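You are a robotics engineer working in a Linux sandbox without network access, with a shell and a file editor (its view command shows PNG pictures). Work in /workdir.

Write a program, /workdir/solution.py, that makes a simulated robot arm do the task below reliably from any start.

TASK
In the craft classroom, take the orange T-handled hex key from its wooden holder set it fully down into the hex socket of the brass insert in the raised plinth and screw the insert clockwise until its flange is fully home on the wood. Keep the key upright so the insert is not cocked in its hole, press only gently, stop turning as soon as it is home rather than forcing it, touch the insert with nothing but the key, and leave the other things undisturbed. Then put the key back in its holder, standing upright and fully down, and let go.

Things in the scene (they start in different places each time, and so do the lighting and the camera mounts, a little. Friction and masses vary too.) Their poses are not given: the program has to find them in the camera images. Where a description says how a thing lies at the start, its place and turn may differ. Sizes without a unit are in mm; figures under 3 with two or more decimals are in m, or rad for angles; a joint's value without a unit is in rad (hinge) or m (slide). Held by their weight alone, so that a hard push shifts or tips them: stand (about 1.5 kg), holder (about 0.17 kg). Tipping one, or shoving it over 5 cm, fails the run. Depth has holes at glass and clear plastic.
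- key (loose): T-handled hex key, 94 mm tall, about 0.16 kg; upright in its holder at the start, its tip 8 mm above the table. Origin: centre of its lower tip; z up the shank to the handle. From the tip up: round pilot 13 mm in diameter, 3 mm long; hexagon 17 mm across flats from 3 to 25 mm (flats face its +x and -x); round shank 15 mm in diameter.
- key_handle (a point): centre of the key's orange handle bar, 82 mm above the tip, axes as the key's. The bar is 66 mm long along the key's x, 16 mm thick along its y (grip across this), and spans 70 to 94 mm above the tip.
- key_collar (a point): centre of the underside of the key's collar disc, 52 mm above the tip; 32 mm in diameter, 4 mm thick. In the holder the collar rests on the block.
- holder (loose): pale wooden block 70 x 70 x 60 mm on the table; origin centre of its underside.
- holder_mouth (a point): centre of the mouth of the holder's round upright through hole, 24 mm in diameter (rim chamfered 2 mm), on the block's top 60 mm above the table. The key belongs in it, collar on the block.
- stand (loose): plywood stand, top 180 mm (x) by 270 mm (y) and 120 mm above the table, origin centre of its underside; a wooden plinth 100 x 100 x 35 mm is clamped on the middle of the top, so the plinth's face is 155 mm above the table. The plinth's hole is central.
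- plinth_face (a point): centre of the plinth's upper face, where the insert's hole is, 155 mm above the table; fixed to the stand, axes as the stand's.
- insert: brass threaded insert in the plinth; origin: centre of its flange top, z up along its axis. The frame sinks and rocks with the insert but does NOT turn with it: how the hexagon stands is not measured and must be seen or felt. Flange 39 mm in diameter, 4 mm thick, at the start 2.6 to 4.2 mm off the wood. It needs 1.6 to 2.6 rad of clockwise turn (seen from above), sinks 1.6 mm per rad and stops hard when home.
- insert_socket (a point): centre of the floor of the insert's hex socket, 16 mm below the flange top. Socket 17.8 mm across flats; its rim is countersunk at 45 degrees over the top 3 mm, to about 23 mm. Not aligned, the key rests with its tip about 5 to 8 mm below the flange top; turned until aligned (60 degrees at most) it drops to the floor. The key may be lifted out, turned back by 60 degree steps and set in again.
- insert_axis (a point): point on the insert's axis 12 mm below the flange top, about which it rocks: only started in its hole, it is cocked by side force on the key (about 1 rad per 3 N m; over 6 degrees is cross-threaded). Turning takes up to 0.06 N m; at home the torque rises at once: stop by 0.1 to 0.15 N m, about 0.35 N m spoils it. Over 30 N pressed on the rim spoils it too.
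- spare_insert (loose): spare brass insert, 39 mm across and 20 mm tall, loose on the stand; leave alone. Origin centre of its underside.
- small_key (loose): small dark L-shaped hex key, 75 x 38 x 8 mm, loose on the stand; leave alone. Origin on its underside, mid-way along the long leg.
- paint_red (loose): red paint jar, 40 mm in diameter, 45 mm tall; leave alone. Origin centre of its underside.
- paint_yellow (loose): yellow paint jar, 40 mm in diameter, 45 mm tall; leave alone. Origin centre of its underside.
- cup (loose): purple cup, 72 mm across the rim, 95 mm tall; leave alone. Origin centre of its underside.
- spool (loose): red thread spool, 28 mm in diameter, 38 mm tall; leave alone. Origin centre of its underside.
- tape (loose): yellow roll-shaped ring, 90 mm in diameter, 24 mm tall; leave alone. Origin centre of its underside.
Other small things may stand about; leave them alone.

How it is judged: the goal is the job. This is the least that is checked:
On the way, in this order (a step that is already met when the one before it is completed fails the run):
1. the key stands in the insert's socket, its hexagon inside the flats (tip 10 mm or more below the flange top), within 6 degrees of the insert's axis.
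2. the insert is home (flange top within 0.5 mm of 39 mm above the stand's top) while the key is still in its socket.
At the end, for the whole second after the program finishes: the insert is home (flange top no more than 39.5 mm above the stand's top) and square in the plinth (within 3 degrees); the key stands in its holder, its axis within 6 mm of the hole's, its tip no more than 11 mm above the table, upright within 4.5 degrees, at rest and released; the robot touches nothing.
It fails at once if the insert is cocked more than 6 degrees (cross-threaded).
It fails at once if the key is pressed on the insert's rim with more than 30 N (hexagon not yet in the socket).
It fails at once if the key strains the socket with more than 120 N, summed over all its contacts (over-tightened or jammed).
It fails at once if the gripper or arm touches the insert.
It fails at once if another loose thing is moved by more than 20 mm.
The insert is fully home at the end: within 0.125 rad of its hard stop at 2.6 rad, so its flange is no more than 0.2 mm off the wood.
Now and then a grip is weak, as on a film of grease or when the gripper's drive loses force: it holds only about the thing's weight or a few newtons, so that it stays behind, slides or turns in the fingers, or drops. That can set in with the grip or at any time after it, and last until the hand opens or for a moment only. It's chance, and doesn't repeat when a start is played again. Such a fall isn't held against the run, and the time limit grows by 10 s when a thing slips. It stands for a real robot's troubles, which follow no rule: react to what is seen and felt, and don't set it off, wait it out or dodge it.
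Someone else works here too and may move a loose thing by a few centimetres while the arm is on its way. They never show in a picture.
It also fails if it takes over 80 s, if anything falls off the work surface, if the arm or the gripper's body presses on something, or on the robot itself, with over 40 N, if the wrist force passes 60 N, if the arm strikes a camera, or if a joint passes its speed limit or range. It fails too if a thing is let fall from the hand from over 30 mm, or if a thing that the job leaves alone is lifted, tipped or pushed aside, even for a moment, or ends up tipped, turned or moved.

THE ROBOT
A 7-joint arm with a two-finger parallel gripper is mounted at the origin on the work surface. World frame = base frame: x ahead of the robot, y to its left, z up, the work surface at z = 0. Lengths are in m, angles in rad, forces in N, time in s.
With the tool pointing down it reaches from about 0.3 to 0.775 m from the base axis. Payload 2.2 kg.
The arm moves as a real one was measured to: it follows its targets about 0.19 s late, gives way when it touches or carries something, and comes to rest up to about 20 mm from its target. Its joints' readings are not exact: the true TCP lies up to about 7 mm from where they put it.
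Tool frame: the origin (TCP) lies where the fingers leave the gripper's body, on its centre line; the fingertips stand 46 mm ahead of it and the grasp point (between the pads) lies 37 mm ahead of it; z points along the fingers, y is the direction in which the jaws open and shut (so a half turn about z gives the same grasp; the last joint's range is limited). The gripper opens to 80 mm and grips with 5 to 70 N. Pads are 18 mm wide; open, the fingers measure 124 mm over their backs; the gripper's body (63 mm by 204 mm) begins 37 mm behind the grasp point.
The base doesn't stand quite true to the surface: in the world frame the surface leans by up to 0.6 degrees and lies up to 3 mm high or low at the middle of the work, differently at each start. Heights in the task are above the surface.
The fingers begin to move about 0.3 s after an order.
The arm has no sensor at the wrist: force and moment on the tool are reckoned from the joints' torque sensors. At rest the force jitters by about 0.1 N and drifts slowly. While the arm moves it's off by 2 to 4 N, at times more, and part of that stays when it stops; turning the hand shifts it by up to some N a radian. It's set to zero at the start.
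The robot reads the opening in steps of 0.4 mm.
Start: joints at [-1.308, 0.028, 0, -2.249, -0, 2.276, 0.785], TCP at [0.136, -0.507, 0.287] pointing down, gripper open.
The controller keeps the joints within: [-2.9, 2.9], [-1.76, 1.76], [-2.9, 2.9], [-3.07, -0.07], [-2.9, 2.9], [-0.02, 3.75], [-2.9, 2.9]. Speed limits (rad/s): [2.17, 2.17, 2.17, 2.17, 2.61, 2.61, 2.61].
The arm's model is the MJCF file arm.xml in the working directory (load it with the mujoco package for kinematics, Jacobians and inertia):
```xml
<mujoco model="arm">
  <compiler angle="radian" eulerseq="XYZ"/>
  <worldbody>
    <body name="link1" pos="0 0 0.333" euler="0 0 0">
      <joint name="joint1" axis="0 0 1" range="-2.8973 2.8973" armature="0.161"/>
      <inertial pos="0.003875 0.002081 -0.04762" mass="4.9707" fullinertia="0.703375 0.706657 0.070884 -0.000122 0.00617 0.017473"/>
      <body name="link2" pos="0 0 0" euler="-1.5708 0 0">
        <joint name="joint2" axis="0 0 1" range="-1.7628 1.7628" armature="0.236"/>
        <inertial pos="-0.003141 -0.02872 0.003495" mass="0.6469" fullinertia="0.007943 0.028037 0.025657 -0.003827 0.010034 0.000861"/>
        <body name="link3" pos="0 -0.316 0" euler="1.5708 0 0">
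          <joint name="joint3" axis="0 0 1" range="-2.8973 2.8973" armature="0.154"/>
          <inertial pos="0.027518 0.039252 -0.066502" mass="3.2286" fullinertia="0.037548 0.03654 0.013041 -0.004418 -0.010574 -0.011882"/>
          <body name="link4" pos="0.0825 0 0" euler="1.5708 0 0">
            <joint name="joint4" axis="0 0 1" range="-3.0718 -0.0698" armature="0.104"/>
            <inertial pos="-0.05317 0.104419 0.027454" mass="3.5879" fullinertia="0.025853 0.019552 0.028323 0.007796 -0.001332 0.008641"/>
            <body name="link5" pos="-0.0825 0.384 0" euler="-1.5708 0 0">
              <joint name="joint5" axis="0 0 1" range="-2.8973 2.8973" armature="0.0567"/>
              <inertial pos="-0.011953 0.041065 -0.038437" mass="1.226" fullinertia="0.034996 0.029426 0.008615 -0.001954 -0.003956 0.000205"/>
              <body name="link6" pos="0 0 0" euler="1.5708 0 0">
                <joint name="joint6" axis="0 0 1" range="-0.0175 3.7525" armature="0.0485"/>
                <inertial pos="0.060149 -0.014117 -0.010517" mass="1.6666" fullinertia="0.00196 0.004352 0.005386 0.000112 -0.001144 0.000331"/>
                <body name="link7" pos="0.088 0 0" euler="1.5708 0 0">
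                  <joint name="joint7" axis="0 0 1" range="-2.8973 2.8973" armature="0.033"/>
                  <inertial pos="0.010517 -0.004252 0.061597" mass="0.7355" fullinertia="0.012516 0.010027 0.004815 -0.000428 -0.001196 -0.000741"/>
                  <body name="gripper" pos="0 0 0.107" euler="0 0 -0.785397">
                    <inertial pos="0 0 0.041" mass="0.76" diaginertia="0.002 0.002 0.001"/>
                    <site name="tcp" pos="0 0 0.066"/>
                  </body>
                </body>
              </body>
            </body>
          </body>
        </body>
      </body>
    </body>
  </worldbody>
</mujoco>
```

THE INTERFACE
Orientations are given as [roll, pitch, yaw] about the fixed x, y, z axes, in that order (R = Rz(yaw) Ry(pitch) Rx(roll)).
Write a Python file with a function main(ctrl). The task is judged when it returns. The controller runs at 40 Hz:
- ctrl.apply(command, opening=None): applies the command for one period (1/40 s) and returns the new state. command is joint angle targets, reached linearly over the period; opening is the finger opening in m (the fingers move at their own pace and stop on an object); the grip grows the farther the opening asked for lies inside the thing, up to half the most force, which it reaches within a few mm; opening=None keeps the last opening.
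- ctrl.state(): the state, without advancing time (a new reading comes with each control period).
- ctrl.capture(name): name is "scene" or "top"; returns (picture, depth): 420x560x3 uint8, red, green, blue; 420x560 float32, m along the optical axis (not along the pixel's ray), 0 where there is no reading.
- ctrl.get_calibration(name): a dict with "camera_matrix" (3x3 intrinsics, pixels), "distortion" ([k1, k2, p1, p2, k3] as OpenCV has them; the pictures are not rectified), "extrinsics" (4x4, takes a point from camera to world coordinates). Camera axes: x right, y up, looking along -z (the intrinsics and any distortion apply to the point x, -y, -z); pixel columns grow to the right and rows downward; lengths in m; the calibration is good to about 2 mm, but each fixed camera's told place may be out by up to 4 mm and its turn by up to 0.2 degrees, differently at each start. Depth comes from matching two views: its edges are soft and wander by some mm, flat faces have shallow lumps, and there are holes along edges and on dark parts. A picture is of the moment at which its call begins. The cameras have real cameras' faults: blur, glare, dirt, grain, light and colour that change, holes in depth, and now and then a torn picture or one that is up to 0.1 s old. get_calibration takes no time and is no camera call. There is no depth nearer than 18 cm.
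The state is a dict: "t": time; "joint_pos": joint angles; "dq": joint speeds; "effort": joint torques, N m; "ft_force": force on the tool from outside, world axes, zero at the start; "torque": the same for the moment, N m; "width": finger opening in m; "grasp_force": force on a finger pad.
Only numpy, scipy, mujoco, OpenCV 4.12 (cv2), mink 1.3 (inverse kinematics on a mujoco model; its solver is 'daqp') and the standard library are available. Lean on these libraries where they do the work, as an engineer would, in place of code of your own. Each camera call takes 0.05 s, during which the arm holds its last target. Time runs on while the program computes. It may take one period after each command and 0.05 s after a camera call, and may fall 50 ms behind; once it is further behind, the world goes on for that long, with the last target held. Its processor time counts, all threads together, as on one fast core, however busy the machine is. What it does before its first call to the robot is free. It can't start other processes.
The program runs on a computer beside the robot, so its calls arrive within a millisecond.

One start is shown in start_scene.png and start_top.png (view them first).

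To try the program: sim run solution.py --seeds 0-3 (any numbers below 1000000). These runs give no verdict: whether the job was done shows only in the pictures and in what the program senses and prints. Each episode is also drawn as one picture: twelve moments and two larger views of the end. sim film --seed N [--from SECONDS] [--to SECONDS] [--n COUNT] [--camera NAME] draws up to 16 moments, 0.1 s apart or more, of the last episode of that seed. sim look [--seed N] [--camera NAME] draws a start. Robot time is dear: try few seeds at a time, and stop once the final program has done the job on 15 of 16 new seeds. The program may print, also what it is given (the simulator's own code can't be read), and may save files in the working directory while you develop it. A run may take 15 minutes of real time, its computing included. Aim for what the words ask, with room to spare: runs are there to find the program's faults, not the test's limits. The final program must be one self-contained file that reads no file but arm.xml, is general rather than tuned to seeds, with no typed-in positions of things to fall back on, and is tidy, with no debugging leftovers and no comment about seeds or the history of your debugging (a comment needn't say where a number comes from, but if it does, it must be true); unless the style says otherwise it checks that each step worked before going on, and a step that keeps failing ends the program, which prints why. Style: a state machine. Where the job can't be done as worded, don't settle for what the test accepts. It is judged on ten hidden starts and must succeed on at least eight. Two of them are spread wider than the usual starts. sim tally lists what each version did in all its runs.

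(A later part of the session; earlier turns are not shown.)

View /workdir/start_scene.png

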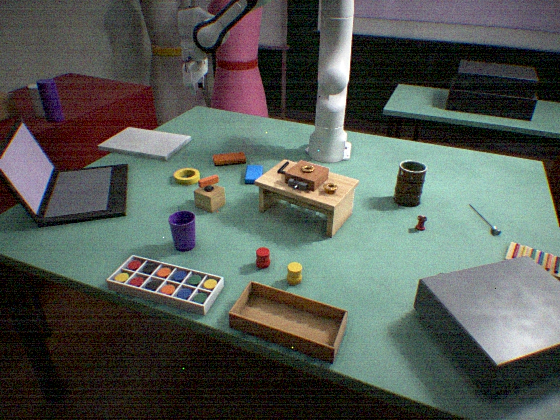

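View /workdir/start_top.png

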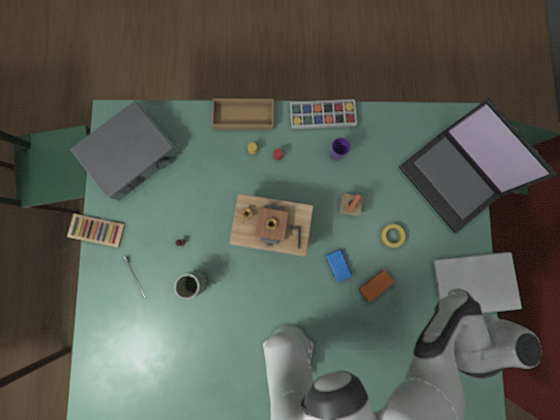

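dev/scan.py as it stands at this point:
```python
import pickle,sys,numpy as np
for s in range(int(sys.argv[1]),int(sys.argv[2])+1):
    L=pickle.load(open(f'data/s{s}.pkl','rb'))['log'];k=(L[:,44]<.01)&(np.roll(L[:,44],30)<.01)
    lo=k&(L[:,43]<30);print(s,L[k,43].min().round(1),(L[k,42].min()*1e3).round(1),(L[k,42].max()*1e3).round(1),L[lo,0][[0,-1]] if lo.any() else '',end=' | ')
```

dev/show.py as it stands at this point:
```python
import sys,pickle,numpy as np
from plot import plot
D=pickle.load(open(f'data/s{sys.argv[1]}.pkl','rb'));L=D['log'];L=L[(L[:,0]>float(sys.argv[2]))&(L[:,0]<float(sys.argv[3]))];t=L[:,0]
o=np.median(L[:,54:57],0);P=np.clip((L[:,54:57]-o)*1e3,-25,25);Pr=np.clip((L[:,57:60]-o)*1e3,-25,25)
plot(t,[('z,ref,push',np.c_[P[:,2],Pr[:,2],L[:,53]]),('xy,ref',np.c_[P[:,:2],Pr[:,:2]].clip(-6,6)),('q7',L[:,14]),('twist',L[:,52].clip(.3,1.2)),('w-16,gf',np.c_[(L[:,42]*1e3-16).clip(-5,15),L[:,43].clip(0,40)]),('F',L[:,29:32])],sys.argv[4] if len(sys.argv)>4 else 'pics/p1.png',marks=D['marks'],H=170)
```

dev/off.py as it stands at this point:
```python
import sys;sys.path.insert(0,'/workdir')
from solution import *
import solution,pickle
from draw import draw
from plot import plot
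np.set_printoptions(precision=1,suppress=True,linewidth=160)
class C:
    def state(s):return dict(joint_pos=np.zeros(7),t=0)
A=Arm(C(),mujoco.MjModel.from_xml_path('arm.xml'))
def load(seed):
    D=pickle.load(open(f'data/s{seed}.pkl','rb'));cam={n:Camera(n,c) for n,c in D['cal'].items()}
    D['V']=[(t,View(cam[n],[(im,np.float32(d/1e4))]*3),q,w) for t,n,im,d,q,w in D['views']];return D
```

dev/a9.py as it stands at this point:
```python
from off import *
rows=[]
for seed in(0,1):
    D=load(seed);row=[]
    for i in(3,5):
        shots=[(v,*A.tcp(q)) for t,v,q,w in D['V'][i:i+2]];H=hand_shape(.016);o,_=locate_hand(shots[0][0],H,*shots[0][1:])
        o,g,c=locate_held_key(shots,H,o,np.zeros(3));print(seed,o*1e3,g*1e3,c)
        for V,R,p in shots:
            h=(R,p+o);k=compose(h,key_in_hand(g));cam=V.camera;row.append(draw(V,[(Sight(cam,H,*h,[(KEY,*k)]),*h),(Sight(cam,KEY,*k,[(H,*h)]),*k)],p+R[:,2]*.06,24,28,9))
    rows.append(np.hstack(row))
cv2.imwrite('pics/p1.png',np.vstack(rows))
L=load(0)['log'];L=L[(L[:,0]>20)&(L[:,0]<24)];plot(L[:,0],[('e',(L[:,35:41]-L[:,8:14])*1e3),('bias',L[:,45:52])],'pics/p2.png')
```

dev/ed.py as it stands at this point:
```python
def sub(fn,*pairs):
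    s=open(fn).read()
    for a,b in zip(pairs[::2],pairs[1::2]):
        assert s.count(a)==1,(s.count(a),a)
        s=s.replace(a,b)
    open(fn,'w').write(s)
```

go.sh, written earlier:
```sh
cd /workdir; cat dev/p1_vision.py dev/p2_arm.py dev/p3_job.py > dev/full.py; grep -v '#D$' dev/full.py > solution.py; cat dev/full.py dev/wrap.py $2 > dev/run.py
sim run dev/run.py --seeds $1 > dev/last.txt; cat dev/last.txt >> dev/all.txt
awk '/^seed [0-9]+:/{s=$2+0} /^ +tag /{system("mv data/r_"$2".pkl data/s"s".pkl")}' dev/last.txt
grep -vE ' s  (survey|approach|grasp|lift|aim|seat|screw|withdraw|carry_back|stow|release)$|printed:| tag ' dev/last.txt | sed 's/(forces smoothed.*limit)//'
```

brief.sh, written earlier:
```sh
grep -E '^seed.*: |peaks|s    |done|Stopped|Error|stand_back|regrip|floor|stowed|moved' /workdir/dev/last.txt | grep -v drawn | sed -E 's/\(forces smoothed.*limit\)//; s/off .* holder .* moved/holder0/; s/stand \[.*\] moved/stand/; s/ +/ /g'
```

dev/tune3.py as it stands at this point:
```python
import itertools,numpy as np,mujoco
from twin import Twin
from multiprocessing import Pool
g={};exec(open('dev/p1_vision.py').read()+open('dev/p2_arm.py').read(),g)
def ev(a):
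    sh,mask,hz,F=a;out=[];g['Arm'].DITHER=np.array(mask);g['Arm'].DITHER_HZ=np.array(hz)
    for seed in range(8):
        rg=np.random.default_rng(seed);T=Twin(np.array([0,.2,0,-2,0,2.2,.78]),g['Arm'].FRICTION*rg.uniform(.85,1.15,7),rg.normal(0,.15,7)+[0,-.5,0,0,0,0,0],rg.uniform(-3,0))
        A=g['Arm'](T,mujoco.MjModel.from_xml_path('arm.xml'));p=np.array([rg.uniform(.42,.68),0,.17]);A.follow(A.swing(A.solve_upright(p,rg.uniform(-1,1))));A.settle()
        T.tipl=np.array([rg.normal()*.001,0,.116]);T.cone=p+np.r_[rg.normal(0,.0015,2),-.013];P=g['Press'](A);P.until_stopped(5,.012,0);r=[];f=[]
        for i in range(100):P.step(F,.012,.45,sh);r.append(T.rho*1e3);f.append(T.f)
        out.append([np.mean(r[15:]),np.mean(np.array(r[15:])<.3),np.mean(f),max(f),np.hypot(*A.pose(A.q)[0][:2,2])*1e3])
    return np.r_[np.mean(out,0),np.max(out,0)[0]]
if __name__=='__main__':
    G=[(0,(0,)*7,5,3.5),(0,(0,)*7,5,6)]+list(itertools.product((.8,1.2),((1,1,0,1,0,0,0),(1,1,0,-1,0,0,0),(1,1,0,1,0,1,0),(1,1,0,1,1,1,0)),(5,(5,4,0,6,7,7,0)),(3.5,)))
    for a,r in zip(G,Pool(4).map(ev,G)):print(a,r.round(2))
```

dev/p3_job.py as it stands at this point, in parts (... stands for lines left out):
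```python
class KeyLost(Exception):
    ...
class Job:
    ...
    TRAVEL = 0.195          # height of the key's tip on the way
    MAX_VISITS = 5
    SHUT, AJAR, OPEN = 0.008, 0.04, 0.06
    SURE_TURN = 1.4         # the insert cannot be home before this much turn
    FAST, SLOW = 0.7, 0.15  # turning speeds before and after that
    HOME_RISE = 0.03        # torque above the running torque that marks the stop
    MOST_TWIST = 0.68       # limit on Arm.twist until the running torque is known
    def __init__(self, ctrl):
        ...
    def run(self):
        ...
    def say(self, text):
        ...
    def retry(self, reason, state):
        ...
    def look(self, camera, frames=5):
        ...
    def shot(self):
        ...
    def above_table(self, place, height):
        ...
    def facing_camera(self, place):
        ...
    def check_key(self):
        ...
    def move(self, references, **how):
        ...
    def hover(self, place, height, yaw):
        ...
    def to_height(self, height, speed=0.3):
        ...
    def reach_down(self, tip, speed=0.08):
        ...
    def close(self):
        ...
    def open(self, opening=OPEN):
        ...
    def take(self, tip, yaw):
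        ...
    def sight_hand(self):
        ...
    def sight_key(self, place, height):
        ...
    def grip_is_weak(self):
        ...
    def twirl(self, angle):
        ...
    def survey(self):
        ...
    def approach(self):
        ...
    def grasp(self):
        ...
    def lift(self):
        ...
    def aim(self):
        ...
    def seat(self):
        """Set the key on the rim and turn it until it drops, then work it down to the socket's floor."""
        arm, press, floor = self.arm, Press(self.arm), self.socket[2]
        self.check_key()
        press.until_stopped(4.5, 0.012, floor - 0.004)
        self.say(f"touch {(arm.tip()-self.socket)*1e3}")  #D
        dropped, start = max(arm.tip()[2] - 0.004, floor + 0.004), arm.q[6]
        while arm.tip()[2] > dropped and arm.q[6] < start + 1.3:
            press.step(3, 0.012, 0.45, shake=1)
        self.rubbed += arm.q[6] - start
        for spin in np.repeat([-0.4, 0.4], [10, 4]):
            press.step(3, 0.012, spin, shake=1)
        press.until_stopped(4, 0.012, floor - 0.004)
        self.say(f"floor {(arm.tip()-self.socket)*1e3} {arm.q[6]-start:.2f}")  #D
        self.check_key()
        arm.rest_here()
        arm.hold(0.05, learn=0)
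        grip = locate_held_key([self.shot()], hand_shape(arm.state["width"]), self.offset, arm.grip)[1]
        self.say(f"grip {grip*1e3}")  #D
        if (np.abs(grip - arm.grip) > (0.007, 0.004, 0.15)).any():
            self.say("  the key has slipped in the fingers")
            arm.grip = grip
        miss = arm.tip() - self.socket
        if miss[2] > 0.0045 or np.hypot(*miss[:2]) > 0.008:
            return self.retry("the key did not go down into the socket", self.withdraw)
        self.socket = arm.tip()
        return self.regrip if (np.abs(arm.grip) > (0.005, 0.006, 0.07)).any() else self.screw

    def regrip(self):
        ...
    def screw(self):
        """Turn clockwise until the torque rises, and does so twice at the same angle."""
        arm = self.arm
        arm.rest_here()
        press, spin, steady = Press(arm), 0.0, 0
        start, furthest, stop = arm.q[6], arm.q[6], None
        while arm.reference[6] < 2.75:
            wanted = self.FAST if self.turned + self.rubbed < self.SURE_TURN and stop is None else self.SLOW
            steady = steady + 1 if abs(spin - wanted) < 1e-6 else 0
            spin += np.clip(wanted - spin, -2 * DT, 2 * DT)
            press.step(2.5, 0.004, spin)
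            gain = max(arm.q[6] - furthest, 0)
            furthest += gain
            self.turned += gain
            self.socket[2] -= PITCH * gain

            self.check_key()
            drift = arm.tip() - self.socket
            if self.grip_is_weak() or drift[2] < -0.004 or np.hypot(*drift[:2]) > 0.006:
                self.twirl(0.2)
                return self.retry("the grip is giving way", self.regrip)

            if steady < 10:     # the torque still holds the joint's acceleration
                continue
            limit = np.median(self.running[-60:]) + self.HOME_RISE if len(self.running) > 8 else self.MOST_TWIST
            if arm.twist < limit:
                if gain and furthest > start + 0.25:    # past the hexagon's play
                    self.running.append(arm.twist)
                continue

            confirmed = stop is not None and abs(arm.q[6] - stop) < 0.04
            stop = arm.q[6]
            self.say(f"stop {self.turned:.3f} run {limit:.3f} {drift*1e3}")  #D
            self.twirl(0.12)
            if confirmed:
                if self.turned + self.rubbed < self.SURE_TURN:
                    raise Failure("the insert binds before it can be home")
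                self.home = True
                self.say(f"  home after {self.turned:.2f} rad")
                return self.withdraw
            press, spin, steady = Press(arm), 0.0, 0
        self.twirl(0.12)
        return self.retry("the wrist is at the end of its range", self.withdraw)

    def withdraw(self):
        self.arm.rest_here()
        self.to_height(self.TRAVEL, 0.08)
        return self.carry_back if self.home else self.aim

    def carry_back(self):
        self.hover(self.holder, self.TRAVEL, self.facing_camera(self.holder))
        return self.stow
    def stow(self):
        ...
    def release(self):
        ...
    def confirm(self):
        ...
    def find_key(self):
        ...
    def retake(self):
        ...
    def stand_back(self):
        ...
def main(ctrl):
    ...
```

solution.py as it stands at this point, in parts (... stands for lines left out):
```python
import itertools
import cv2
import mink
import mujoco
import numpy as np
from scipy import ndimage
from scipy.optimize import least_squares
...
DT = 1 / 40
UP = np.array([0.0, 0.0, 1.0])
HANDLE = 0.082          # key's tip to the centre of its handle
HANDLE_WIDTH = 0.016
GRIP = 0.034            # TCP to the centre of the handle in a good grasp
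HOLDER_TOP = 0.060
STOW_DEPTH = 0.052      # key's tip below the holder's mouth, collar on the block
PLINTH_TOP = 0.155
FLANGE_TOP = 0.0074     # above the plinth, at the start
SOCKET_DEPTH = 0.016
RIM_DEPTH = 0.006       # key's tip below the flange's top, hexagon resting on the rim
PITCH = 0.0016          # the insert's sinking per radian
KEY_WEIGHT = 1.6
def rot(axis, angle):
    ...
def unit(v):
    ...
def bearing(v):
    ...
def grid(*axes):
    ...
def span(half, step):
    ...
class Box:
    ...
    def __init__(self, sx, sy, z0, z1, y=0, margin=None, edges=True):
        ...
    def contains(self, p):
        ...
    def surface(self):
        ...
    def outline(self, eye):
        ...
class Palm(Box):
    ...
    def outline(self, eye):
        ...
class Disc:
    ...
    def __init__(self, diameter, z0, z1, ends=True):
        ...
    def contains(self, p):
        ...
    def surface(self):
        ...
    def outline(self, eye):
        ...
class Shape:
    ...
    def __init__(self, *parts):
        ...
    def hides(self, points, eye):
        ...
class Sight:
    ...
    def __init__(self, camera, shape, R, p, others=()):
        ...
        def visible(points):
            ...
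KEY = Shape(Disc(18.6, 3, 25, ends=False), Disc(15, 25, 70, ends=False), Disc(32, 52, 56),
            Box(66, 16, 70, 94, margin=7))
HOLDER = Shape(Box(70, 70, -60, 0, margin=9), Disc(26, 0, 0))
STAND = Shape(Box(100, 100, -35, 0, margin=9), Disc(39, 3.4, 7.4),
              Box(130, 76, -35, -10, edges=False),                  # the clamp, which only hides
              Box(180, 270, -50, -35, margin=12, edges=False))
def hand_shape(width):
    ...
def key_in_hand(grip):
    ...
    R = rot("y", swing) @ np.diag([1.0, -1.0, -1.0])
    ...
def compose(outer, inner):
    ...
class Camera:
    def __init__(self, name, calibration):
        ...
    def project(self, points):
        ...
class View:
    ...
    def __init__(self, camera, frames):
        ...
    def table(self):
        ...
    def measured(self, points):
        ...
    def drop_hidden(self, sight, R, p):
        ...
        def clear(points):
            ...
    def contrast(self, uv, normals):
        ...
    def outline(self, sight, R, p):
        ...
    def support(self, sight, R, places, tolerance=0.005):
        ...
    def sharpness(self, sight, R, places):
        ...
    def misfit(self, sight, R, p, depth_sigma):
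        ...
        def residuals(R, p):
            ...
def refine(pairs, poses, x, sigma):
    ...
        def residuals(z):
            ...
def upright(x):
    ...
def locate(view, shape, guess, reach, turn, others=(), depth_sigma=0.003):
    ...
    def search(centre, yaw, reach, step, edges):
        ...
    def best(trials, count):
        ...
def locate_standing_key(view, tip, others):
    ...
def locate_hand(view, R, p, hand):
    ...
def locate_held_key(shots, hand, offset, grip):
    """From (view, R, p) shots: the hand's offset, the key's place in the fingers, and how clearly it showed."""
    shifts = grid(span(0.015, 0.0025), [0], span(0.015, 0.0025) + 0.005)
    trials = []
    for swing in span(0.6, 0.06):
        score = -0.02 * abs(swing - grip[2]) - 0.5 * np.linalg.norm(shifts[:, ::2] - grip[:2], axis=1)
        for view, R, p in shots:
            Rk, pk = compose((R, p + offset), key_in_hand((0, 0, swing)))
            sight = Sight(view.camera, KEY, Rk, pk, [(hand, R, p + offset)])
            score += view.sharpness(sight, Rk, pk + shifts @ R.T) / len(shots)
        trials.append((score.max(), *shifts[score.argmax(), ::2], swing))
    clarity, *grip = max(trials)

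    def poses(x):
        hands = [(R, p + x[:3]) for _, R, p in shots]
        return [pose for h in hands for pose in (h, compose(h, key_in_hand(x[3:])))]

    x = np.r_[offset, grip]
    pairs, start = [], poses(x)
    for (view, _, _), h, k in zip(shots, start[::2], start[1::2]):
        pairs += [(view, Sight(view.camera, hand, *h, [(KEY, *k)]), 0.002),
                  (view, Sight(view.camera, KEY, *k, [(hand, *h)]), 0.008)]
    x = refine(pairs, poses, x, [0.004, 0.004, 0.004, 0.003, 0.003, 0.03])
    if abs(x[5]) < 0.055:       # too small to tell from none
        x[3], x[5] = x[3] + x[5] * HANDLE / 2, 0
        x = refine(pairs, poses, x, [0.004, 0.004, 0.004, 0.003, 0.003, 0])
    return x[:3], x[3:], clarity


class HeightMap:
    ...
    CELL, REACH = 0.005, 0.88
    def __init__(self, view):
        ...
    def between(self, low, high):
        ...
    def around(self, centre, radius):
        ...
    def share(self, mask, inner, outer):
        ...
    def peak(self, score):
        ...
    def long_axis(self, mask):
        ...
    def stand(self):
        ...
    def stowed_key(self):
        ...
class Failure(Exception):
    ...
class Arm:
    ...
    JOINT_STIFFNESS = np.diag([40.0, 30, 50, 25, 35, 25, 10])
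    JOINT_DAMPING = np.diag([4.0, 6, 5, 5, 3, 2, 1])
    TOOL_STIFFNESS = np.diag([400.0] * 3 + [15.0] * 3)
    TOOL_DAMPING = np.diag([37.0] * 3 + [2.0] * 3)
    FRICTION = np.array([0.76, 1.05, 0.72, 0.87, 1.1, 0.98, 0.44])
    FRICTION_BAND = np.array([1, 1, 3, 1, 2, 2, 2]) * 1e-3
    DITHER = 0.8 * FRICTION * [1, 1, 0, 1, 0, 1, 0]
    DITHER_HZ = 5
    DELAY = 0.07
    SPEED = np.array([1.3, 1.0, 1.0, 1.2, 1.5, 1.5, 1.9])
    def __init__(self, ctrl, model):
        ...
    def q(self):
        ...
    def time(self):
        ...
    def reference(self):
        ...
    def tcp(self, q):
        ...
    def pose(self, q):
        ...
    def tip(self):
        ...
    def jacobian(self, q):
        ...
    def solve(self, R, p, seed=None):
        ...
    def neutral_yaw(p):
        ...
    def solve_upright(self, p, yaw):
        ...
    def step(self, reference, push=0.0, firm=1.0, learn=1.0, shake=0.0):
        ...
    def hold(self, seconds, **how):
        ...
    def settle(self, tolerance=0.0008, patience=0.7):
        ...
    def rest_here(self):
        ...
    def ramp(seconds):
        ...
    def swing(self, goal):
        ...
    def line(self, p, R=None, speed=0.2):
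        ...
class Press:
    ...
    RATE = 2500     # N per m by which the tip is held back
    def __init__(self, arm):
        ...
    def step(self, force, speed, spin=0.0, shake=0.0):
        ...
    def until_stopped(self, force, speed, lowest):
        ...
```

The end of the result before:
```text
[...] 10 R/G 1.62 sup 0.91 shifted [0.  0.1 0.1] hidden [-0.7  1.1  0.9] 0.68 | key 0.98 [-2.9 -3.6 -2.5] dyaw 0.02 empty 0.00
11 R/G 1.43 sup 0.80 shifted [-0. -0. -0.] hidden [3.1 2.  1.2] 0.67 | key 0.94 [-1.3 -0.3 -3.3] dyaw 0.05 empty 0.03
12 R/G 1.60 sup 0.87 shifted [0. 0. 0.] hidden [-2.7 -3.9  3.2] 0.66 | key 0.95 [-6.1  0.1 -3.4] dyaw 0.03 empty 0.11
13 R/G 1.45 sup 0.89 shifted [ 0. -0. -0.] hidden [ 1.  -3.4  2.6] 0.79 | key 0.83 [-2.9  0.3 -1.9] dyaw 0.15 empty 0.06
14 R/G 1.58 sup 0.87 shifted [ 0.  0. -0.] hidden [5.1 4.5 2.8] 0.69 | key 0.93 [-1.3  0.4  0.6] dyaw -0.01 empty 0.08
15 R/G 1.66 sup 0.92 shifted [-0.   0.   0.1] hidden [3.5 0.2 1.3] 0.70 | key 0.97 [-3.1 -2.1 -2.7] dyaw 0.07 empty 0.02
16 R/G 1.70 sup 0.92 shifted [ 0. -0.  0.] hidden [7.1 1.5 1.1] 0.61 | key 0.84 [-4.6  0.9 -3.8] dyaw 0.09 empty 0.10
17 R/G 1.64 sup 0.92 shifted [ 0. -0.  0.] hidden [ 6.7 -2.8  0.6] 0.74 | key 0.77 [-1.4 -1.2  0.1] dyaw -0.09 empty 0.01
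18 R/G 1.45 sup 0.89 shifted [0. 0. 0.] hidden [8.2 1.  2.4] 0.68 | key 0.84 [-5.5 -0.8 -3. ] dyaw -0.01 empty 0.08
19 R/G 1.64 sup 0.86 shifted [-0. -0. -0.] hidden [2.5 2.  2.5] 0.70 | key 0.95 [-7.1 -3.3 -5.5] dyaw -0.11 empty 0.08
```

```bash
cd /workdir; bash dev/go.sh 9,18 >/dev/null; bash dev/brief.sh
mk(){ cat > dev/fault.py <<E
FAULTS=$1
_main2=main
class Proxy:
    def __init__(s,c):s.c=c;s.on=None
    def __getattr__(s,n):return getattr(s.c,n)
    def apply(s,q,o):
        t=s.c.state()['t']
        if s.on is None and FAULTS and MARK and MARK[-1][1]==FAULTS[0][0] and t>=MARK[-1][0]+FAULTS[0][1]:
            f=FAULTS.pop(0);s.on=(t+f[2],f[3]);print(f'{t:.1f} s    INJECT',f)
        if s.on and (t>s.on[0] or o>.02):s.on=None
        return s.c.apply(q,s.on[1] if s.on else o)
def main(ctrl):_main2(Proxy(ctrl))
E
}
mk "[('grasp',3.0,1.6,.0168),('withdraw',0,1.2,.017)]"; bash dev/go.sh 20 dev/fault.py >/dev/null; bash dev/brief.sh
mk "[('seat',.9,30,.016)]"; bash dev/go.sh 21 dev/fault.py | grep -v drawn
mk "[('screw',4,30,.01605),('stow',5.2,30,.017)]"; bash dev/go.sh 22 dev/fault.py >/dev/null; bash dev/brief.sh; declare -f mk > dev/mk.sh
```

```text
seed 9: ran (44.48 s, 1.83 s of it while the program computed)
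 peaks : {'wrist_N': 6.03, 'joint_speed': 0.72}
 3.8 s holder0 [-8.7 0.4 1. ] 0.85
 12.3 s stand [ -7.4 -1. 1.1 -29.2] 0.93
 18.9 s floor [-1.5 -0.7 -1.4] 0.73
 31.0 s home after 2.07 rad
 36.3 s holder moved [ 0.6 -0.2 -1.2 1.6] 0.91
 40.9 s stowed [ 0.2 0.2 -51.5]
 42.8 s done: the insert is home and the key is back in its holder
seed 18: ran (45.47 s, 1.89 s of it while the program computed)
 peaks : {'wrist_N': 5.51, 'joint_speed': 0.72}
 3.8 s holder0 [1.7 3.7 1.1] 0.90
 12.1 s stand [ -0.3 -0.5 0. -39.8] 0.88
 17.3 s floor [-2.4 -1.8 0.1] 0.37
 31.5 s home after 2.68 rad
 37.3 s holder moved [-1.8 -0.6 -1.8 1.3] 0.95
 41.8 s stowed [ 0.8 0.3 -51.1]
 43.7 s done: the insert is home and the key is back in its holder
seed 20: ran (38.52 s, 1.59 s of it while the program computed)
 peaks : {'wrist_N': 5.41, 'joint_speed': 0.72}
 3.6 s holder0 [ 2.1 -0.6 -0.2] 0.89
 12.1 s stand [-0.8 0.3 0.3 34.5] 0.93
 17.1 s floor [-1.3 -0.6 -4.5] -0.10
 17.2 s the key has slipped in the fingers
 17.2 s regrip
 25.2 s home after 1.79 rad
 30.5 s holder moved [-0.9 -0.5 -0.9 1.7] 0.94
 34.9 s stowed [ 0.5 -0.1 -51.3]
 36.8 s done: the insert is home and the key is back in its holder
seed 21: ran (40.64 s, 1.82 s of it while the program computed)
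  peaks : {'wrist_N': 6.34, 'joint_speed': 0.72}
      3.5 s  off [-6.4  3.7 -1.6] holder [579.6 -26.3  63.6 -37.6] moved [-3.6 -3.6  1.4] 0.87
     12.4 s  off [-7.2  1.6 -1.5] grip [-2.6  1.6  0. ] 0.78 0.60
     12.4 s  stand [ 454.2  211.3  157.8 2898.3] moved [-3.7 -3.1  0.1 20.1] 0.95
    15.5 s    INJECT ('seat', 0.9, 30, 0.016)
     17.0 s  touch [ 0.6  0.1 -4.1]
     17.4 s  floor [ 1.7  0.8 -4.6] -0.09
     17.5 s  grip [  1.3   0.1 -66. ]
     18.4 s    the grip is giving way
     18.4 s  regrip
     25.5 s  stop 1.950 run 0.630 [-2.1 -3.6  0.5]
     26.8 s  stop 1.950 run 0.630 [-1.9 -3.5  0.6]
     27.2 s    home after 1.95 rad
     32.3 s  off [-6.9  4.3 -1.7] grip [ 2.7 -2.6  0. ] 0.74 0.55
     32.3 s  holder moved [-0.6 -0.3 -0.9  2.9] 0.93
     37.0 s  stowed [  0.2   0.3 -53.6]
     37.8 s  confirm
     38.9 s  done: the insert is home and the key is back in its holder
1 run
seed 22: ran (42.5 s, 1.75 s of it while the program computed)
 peaks : {'wrist_N': 5.9, 'joint_speed': 0.72}
 4.1 s holder0 [-6.5 3.5 -1.1] 0.92
 11.8 s stand [-2.7 3.7 1.8 3. ] 0.90
 17.5 s floor [-0.6 -0.7 -3.2] 0.09
 21.6 s INJECT ('screw', 4, 30, 0.01605)
 22.5 s the grip is giving way
 22.5 s regrip
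 28.5 s home after 2.05 rad
 33.9 s holder moved [-0.4 -0.3 -0.2 -6. ] 0.91
 38.9 s stowed [ 0.6 0.8 -49.9]
 40.8 s done: the insert is home and the key is back in its holder
```

```bash
cd /workdir; python dev/scan.py 20 22; echo; for s in 20 22; do grep -A32 "^seed $s: " dev/all.txt | grep -E 'off|touch|floor|grip|stop'; done; python dev/show.py 20 13 28 pics/p1.png;python dev/show.py 21 13.5 29 pics/p3.png
cat > dev/a9.py <<'E'
from off import *
rows=[]
for seed in sys.argv[1:]:
    D=load(seed);row=[];shots=[(v,*A.tcp(q)) for t,v,q,w in D['V'][3:6]];H=hand_shape(.016);o,_=locate_hand(*shots[0],H)
    o,g,c=locate_held_key(shots[:2],H,o,np.zeros(3));o2,g2,c=locate_held_key(shots[2:],H,o,g);print(seed,o*1e3,g*1e3,o2*1e3,g2*1e3)
    s=HeightMap(D['V'][0][1]).stand();pl=D['V'][1][1].table();s=np.r_[s[:2],pl@[*s[:2],1]+.155,s[2]]
    for (V,R,p),(o,g) in zip(shots,[(o,g),(o,g),(o2,g2)]):
        h=(R,p+o);k=compose(h,key_in_hand(g));cam=V.camera;y,_=locate(V,STAND,s,.065,.36,[(H,*h),(KEY,*k)]);print('  ',(y-s)*1e3,(k[1]-y[:3])*1e3)
        row.append(draw(V,[(Sight(cam,H,*h,[(KEY,*k)]),*h),(Sight(cam,KEY,*k,[(H,*h)]),*k),(Sight(cam,STAND,*upright(y)),*upright(y))],p+R[:,2]*.09,34,36,7))
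    rows.append(np.hstack(row))
cv2.imwrite('pics/p2.png',np.vstack(rows))
E
python dev/a9.py 20 21 22
```

View /workdir/pics/p2.png

View /workdir/pics/p3.png

```text
20 30.6 15.5 15.9  | 21 0.1 15.9 16.2 [15.8667 18.3833] | 22 0.0 15.9 16.2 [ 9.5917 22.4583] | 
      3.6 s  off [-6.6 -0.2 -0.4] holder [473.   64.9  59.6  75.8] moved [ 2.1 -0.6 -0.2] 0.89
     12.1 s  off [-4.4  3.2 -1.8] grip [-1.3 -0.3  0. ] 0.77 0.60
     16.8 s  touch [-0.7 -0.5 -1. ]
     17.1 s  floor [-1.3 -0.6 -4.5] -0.10
     17.2 s  grip [-2.6 -6.8  0. ]
     17.2 s  regrip
     23.5 s  stop 1.789 run 0.626 [-3.1 -0.5  1.1]
     24.7 s  stop 1.789 run 0.626 [-2.9 -0.6  1.2]
     30.5 s  off [-5.7  1.1 -1. ] grip [2.6 3.7 0. ] 0.75 0.66
      4.1 s  off [-14.    2.7  -4.2] holder [451.3 203.   54.  605.6] moved [-6.5  3.5 -1.1] 0.92
     11.8 s  off [-11.3   5.2  -5.8] grip [ 0.5 -2.   0. ] 0.77 0.60
     16.2 s  touch [-0.1 -0.2  6.6]
     17.5 s  floor [-0.6 -0.7 -3.2] 0.09
     17.6 s  grip [ 1.2 -2.7  0. ]
     22.5 s    the grip is giving way
     22.5 s  regrip
     26.7 s  stop 2.050 run 0.623 [ 1.6 -0.1  1.8]
     28.1 s  stop 2.050 run 0.623 [ 1.9 -0.2  1.8]
     33.9 s  off [-14.4   2.8  -5.2] grip [-0.7 -1.5  0. ] 0.75 0.73
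20 [-4.3  3.3 -1.8] [-1.3 -0.3  0. ] [-6.2  5.4 -2.1] [-5.  -8.8  0. ]
   [-0.6  0.7  0.6 27. ] [ 2.   1.8 32.8]
   [-0.8  0.3  0.3 33.8] [ 3.9  1.7 33.2]
   [-0.9  0.4  0.4 30.8] [-0.2 -1.9 -6.1]
21 [-7.2  1.6 -1.4] [-2.6  1.5  0. ] [-7.3  1.8 -0.8] [-0.  -0.1  0. ]
   [-3.9 -3.  -0.  20.9] [ 0.3  0.5 33.9]
   [-3.7 -3.   0.1 19.9] [ 2.9 -1.7 33.7]
   [-3.7 -2.9  0.3 20.2] [ -1.    1.2 -11.1]
22 [-11.4   3.2  -5.7] [ 2.2 -1.9  0. ] [-11.2   4.9  -5. ] [ 1.5 -2.5  0. ]
   [-2.7  3.8  1.6  2.3] [ 7.9 -0.4 33.6]
   [-2.6  3.8  1.8  2.5] [ 4.4 -0.8 33.3]
   [-2.6  3.4  1.4  6.8] [ -1.3  -0.  -10.2]
```

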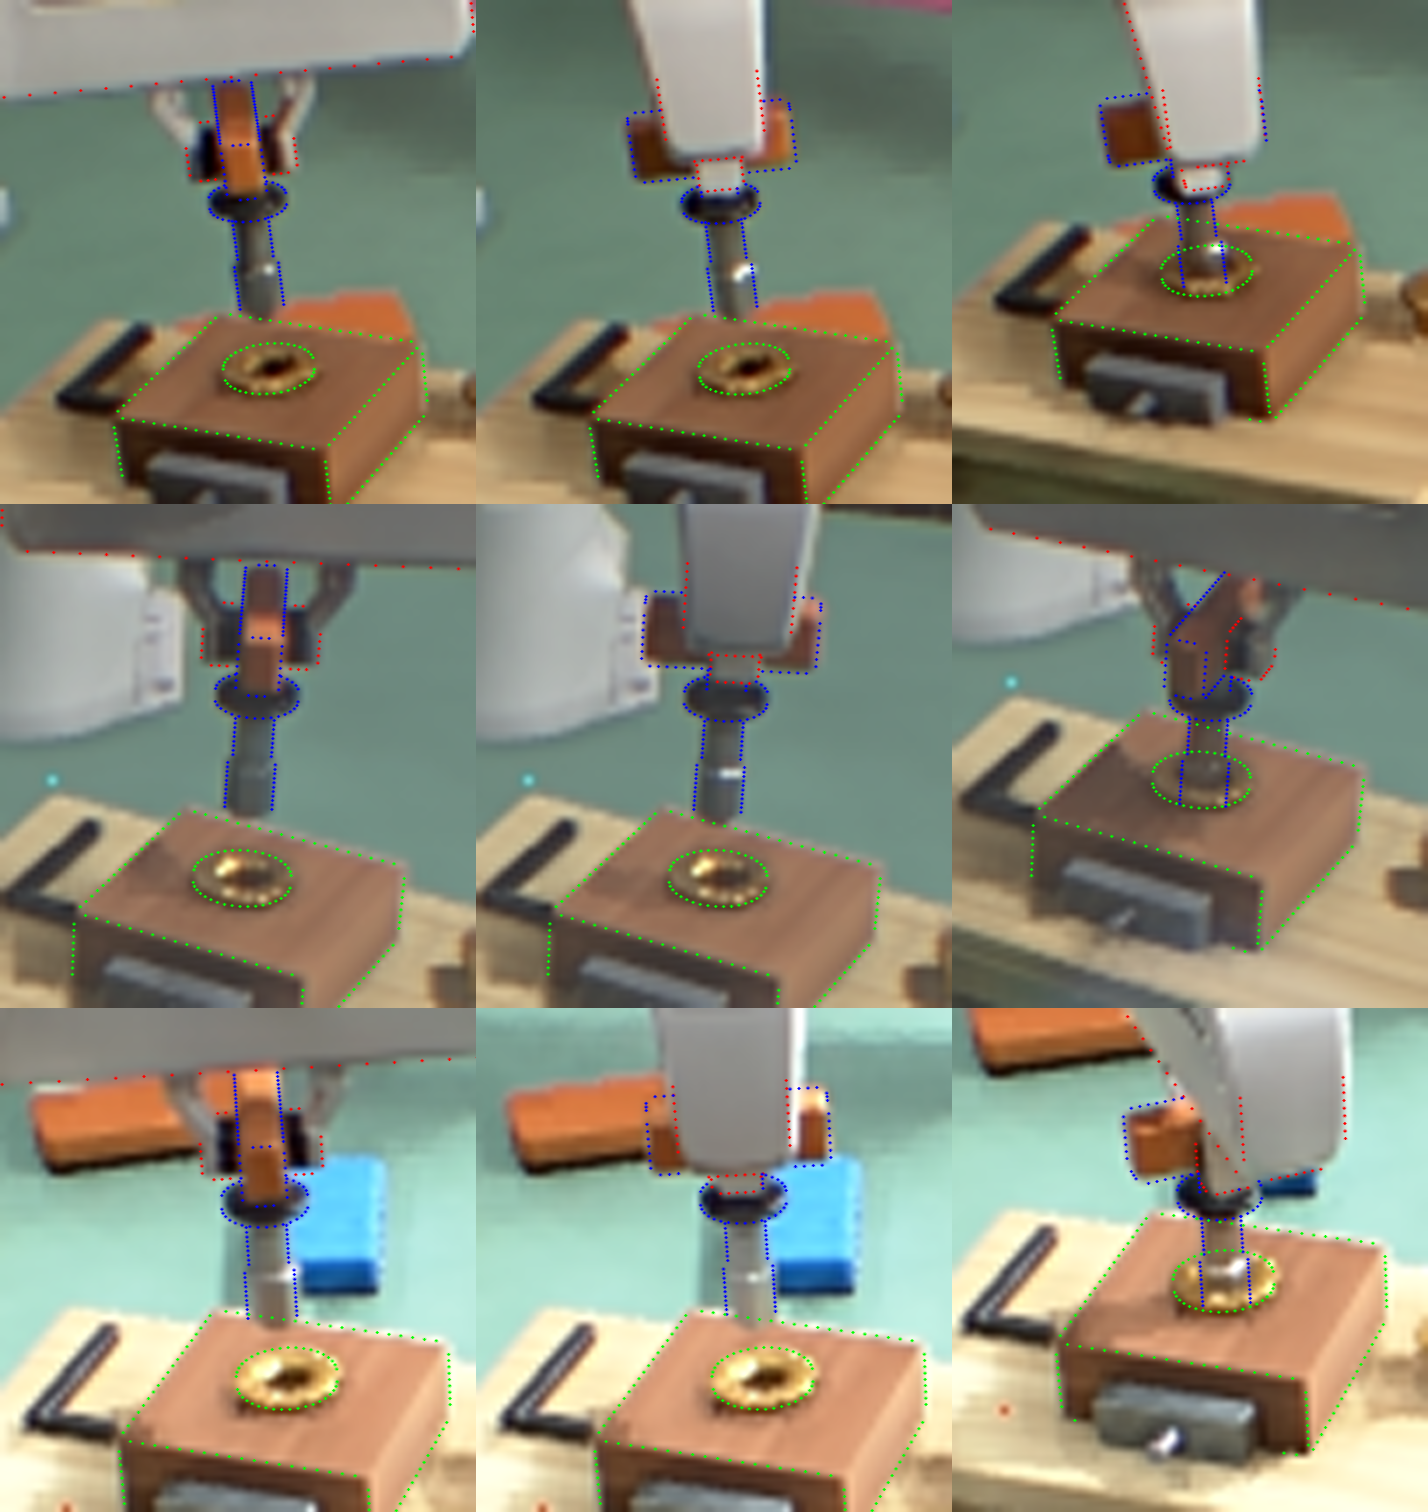

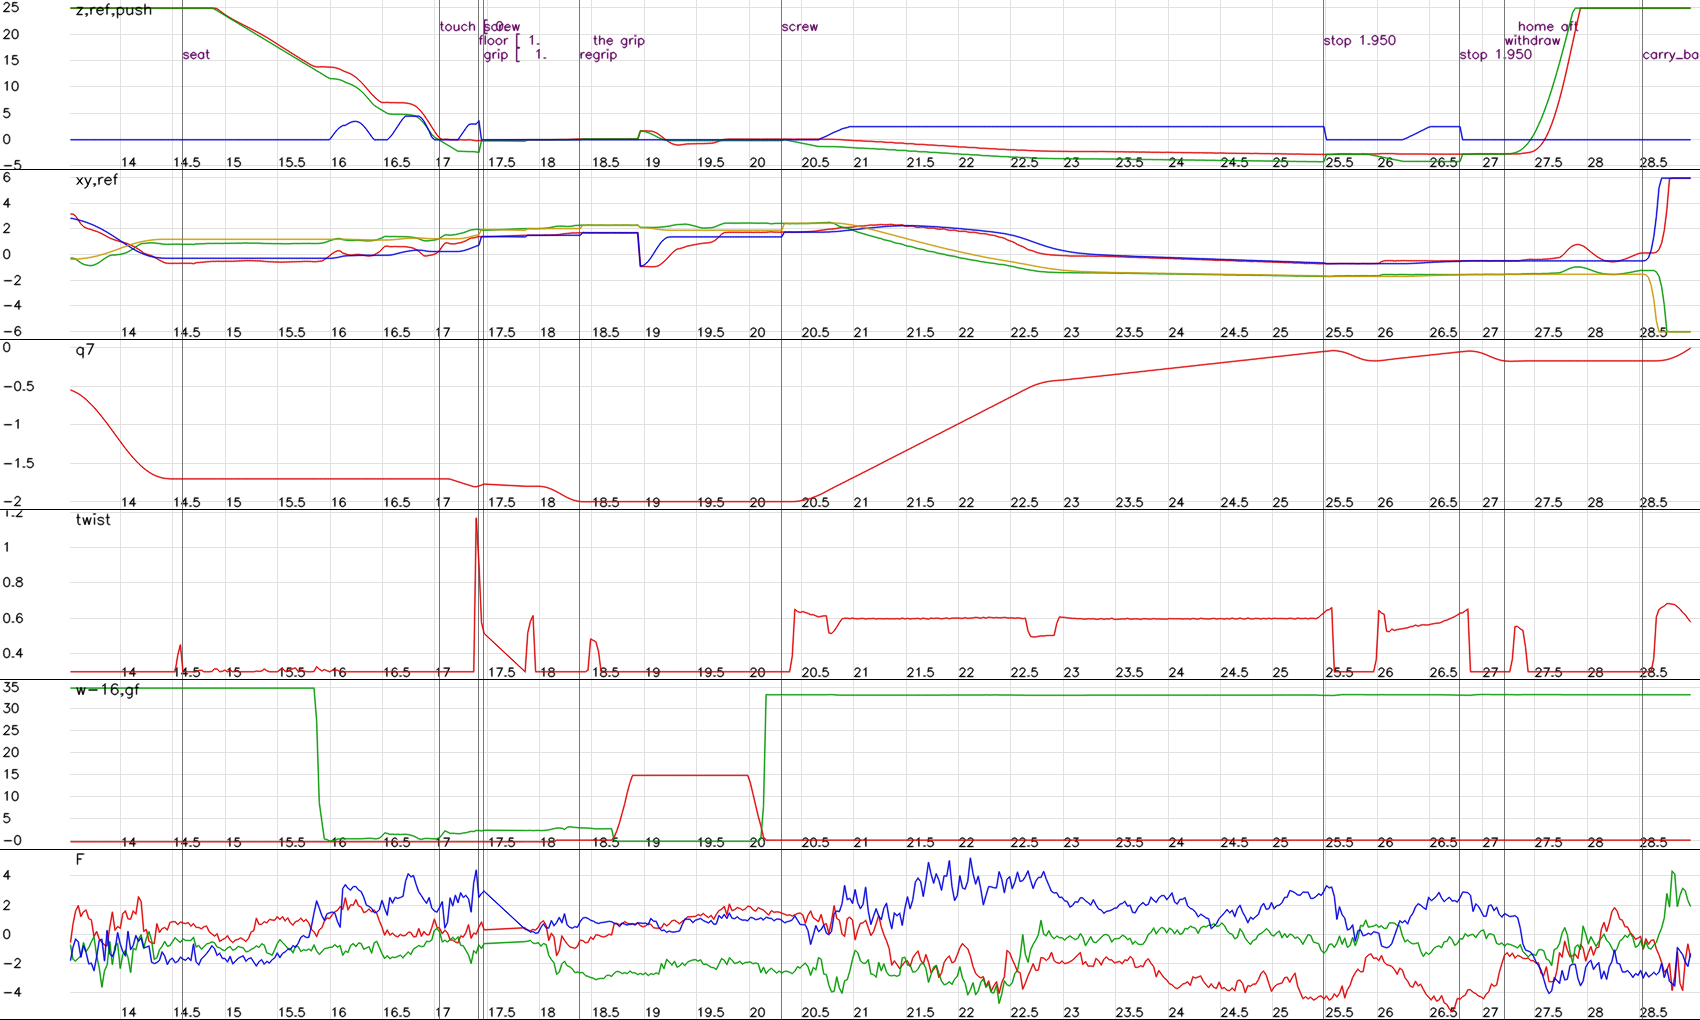

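```bash
cd /workdir/dev; python - <<'E'
from ed import sub
sub('p1_vision.py','span(0.015, 0.0025) + 0.005)','span(0.02, 0.0025))')
sub('p3_job.py','''        while arm.tip()[2] > dropped and arm.q[6] < start + 1.3:
''','''        while arm.q[6] < start + (1.3 if arm.tip()[2] > dropped else 0.08):
''','''        if (np.abs(grip - arm.grip) > (0.007, 0.004, 0.15)).any():
''','''        slipped = (np.abs(grip - arm.grip) > (0.007, 0.004, 0.15)).any()
        if slipped:
''','''        if miss[2] > 0.0045 or np.hypot(*miss[:2]) > 0.008:
            return self.retry("the key did not go down into the socket", self.withdraw)
''','''        centred = np.hypot(*miss[:2]) < 0.008
        if miss[2] > 0.0045 or not centred:
            stay = slipped and centred and arm.q[6] < 0
            return self.retry("the key did not go down into the socket", self.seat if stay else self.withdraw)
''','self.twirl(0.2)','self.twirl(min(0.2, furthest - start))',
'''    def withdraw(self):
        self.arm.rest_here()
''','''    def withdraw(self):
        self.arm.rest_here()
''')
E
cd ..; sed -i "s/MARK and MARK\[-1\]\[1\]==FAULTS\[0\]\[0\] and t>=MARK\[-1\]\[0\]+FAULTS\[0\]\[1\]/any(m==FAULTS[0][0] and t>=u+FAULTS[0][1] for u,m in MARK)/" dev/mk.sh; . dev/mk.sh
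mk "[('lift',0,1.2,.017),('withdraw',0,1.2,.017)]"; bash dev/go.sh 23 dev/fault.py | grep -v drawn
mk "[('seat',1.15,30,.01585),('stow',6.8,1.5,.017)]"; bash dev/go.sh 3 dev/fault.py | grep -v drawn
mk "[('aim',.3,1,.018)]"; bash dev/go.sh 24 dev/fault.py
```

```text
seed 23: ran (49.33 s, 2.41 s of it while the program computed)
  peaks : {'wrist_N': 4.21, 'joint_speed': 0.72}
      3.0 s  off [-2.4  8.8  2. ] holder [ 452.6 -156.8   66.4 -501.3] moved [ 2.2  5.5 -0.1] 0.88
    6.5 s    INJECT ('lift', 0, 1.2, 0.017)
      9.9 s    the key is not in the fingers
      9.9 s  find_key
     10.8 s  retake
     11.7 s    the key is not in the insert
     11.7 s  stand_back
     17.8 s  off [-2.4  8.9  1.3] holder [ 453.3 -156.4   66.8 -500.4] moved [1.6 4.7 0.3] 0.88
     26.8 s  off [-3.9  4.3 -1.5] grip [-0.6 -0.7  0. ] 0.76 0.70
     26.8 s  stand [ 525.4  313.6  159.2 2907.4] moved [ 2.2  8.4 -0.2  0.8] 0.93
     31.7 s  touch [-0.   0.1  8.6]
     33.0 s  floor [-0.1 -0.2 -1.5] 0.11
     33.0 s  grip [1.5 2.1 0. ]
     37.8 s  stop 1.722 run 0.623 [0.4 0.8 0.2]
     39.1 s  stop 1.725 run 0.623 [1.1 1.3 0.1]
     39.6 s    home after 1.72 rad
    39.6 s    INJECT ('withdraw', 0, 1.2, 0.017)
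     42.1 s    the key is not in the fingers
     42.1 s  find_key
     43.0 s  confirm
     44.0 s    the key does not stand in its holder
     44.0 s  stand_back
     46.7 s    no key is to be seen standing in the holder
     46.7 s    no key is to be seen standing in the holder
     46.7 s    no key is to be seen standing in the holder
    Stopped: the step 'survey' was tried 5 times without getting the job done
1 run
seed 3: ran (46.03 s, 1.83 s of it while the program computed)
  peaks : {'wrist_N': 6.72, 'joint_speed': 0.72}
      3.8 s  off [-2.5  3.6  0.1] holder [ 593.1  134.6   60.5 -460.4] moved [4.4 4.6 1. ] 0.91
     12.5 s  off [-0.1  5.8 -1.5] grip [0.  1.6 0. ] 0.76 0.65
     12.5 s  stand [ 426.1 -137.1  151.7 3188.3] moved [  7.    1.9  -0.6 -16.7] 0.89
    15.2 s    INJECT ('seat', 1.15, 30, 0.01585)
     15.9 s  touch [-0.3 -0.4  8.2]
     18.2 s  floor [-1.2 -1.8 -2.2] 0.54
     18.3 s  grip [ 0.1 -0.9 75.2]
     19.0 s    the grip is giving way
     19.0 s  regrip
     30.3 s  stop 2.186 run 0.624 [-3.7  2.2  0.8]
     31.7 s  stop 2.186 run 0.624 [-2.7  2.   0.7]
     32.1 s    home after 2.19 rad
     37.6 s  off [-2.1  4.2  1.2] grip [2.1 1.7 0. ] 0.75 0.72
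     37.6 s  holder moved [-0.6 -0.7 -1.1  9.1] 0.95
    41.2 s    INJECT ('stow', 6.8, 1.5, 0.017)
     42.3 s  stowed [ -0.   -0.3 -57.1]
     43.0 s  confirm
     44.3 s  done: the insert is home and the key is back in its holder
1 run
seed 24: ran (26.18 s, 1.36 s of it while the program computed)
  peaks : {'wrist_N': 3.51, 'joint_speed': 0.72}
      3.7 s  off [-7.9  3.2 -4.5] holder [480.   77.6  58.9 680.5] moved [ 2.9 -3.9  0.1] 0.91
      8.1 s    the key is not in the fingers
      8.1 s  find_key
     10.4 s  off [-7.5  2.9 -4.5] holder [479.9  77.7  58.9 678.9] moved [-0.1  0.1  0. ] 0.90
    15.1 s    INJECT ('aim', 0.3, 1, 0.018)
     17.6 s    the key is not in the fingers
     17.6 s  find_key
     18.4 s  retake
     20.6 s    the key is not in the insert
     20.6 s  stand_back
     23.2 s    no key is to be seen standing in the holder
     23.2 s    no key is to be seen standing in the holder
     23.2 s    no key is to be seen standing in the holder
     23.2 s    no key is to be seen standing in the holder
    Stopped: the step 'survey' was tried 5 times without getting the job done
seed 24 drawn, picture: /workdir/pics/film_42_24.png
1 run
```

View /workdir/pics/film_42_24.png

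```bash
cd /workdir; cat > dev/a12.py <<'E'
from off import *
rows=[]
for seed in sys.argv[1:]:
    D=load(seed);tops=[v for t,v,q,w in D['V'] if v.camera.name=='top'];sc=D['V'][-1][1]
    dz=np.nan_to_num(tops[-1].cloud[...,2]-tops[0].cloud[...,2]);m=cv2.blur(np.float32((dz>.008)&(dz<.05)&(tops[-1].cloud[...,2]<.2)),(15,15));i=np.unravel_index(m.argmax(),m.shape);p=tops[-1].cloud[i];print(p*1e3,m.max())
    h=cv2.applyColorMap(np.uint8(np.clip(dz/.04,0,1)*255),cv2.COLORMAP_TURBO)[i[0]-30:i[0]+30,i[1]-30:i[1]+30]
    rows.append(np.hstack([draw(tops[-1],[],p,30,30,7),cv2.resize(h,(420,420),interpolation=0),draw(sc,[],p,30,30,7)]))
cv2.imwrite('pics/p2.png',np.vstack(rows))
E
python dev/a12.py 24
```

View /workdir/pics/p2.png

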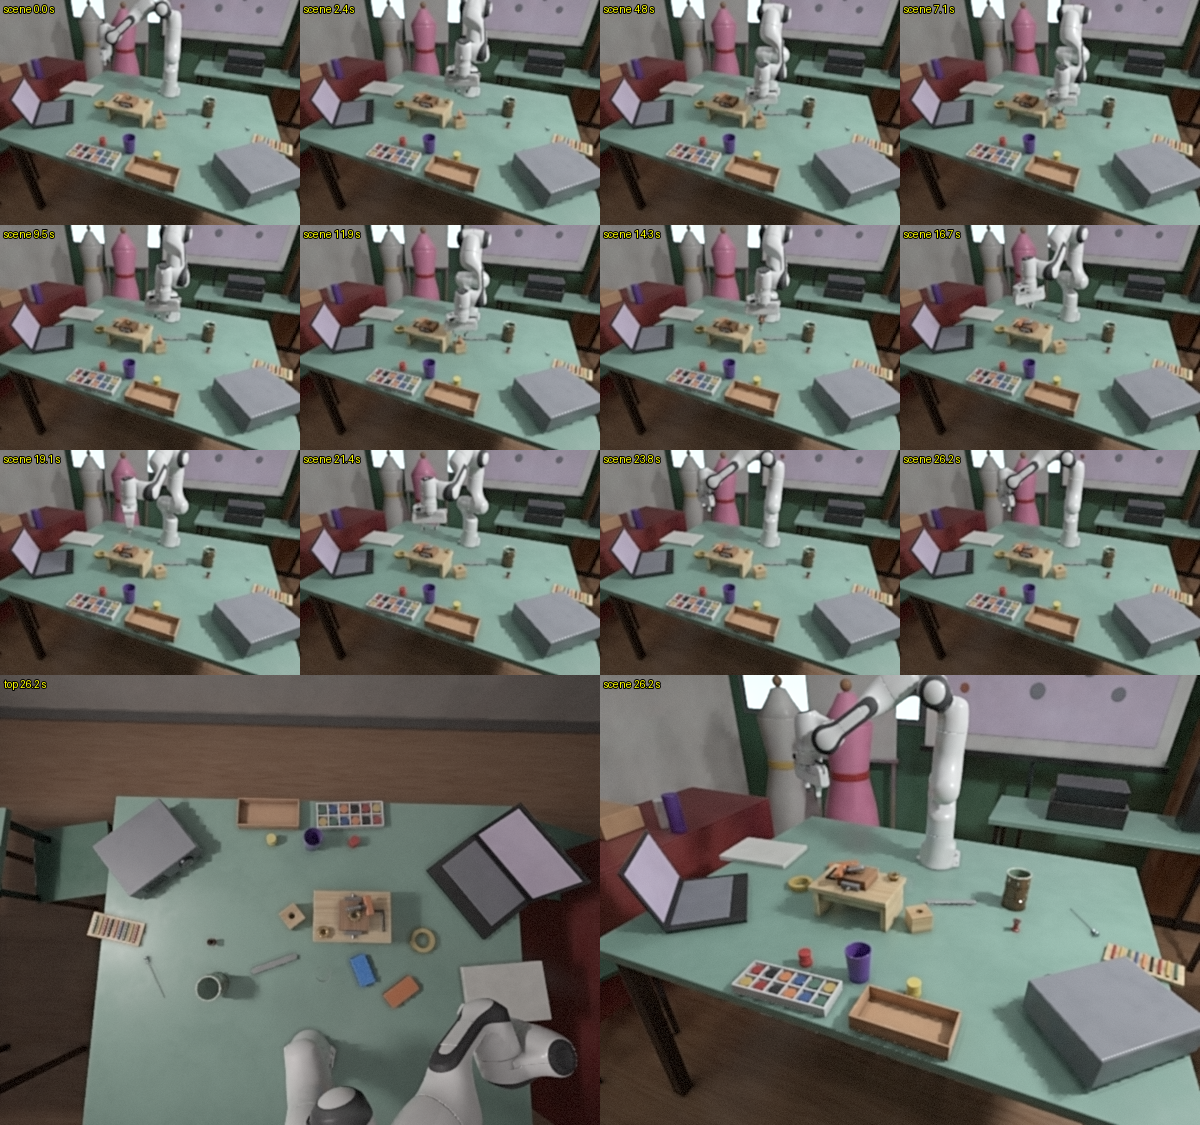

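```text
[ 502.9 -167.5  173.7] 0.7777778
```

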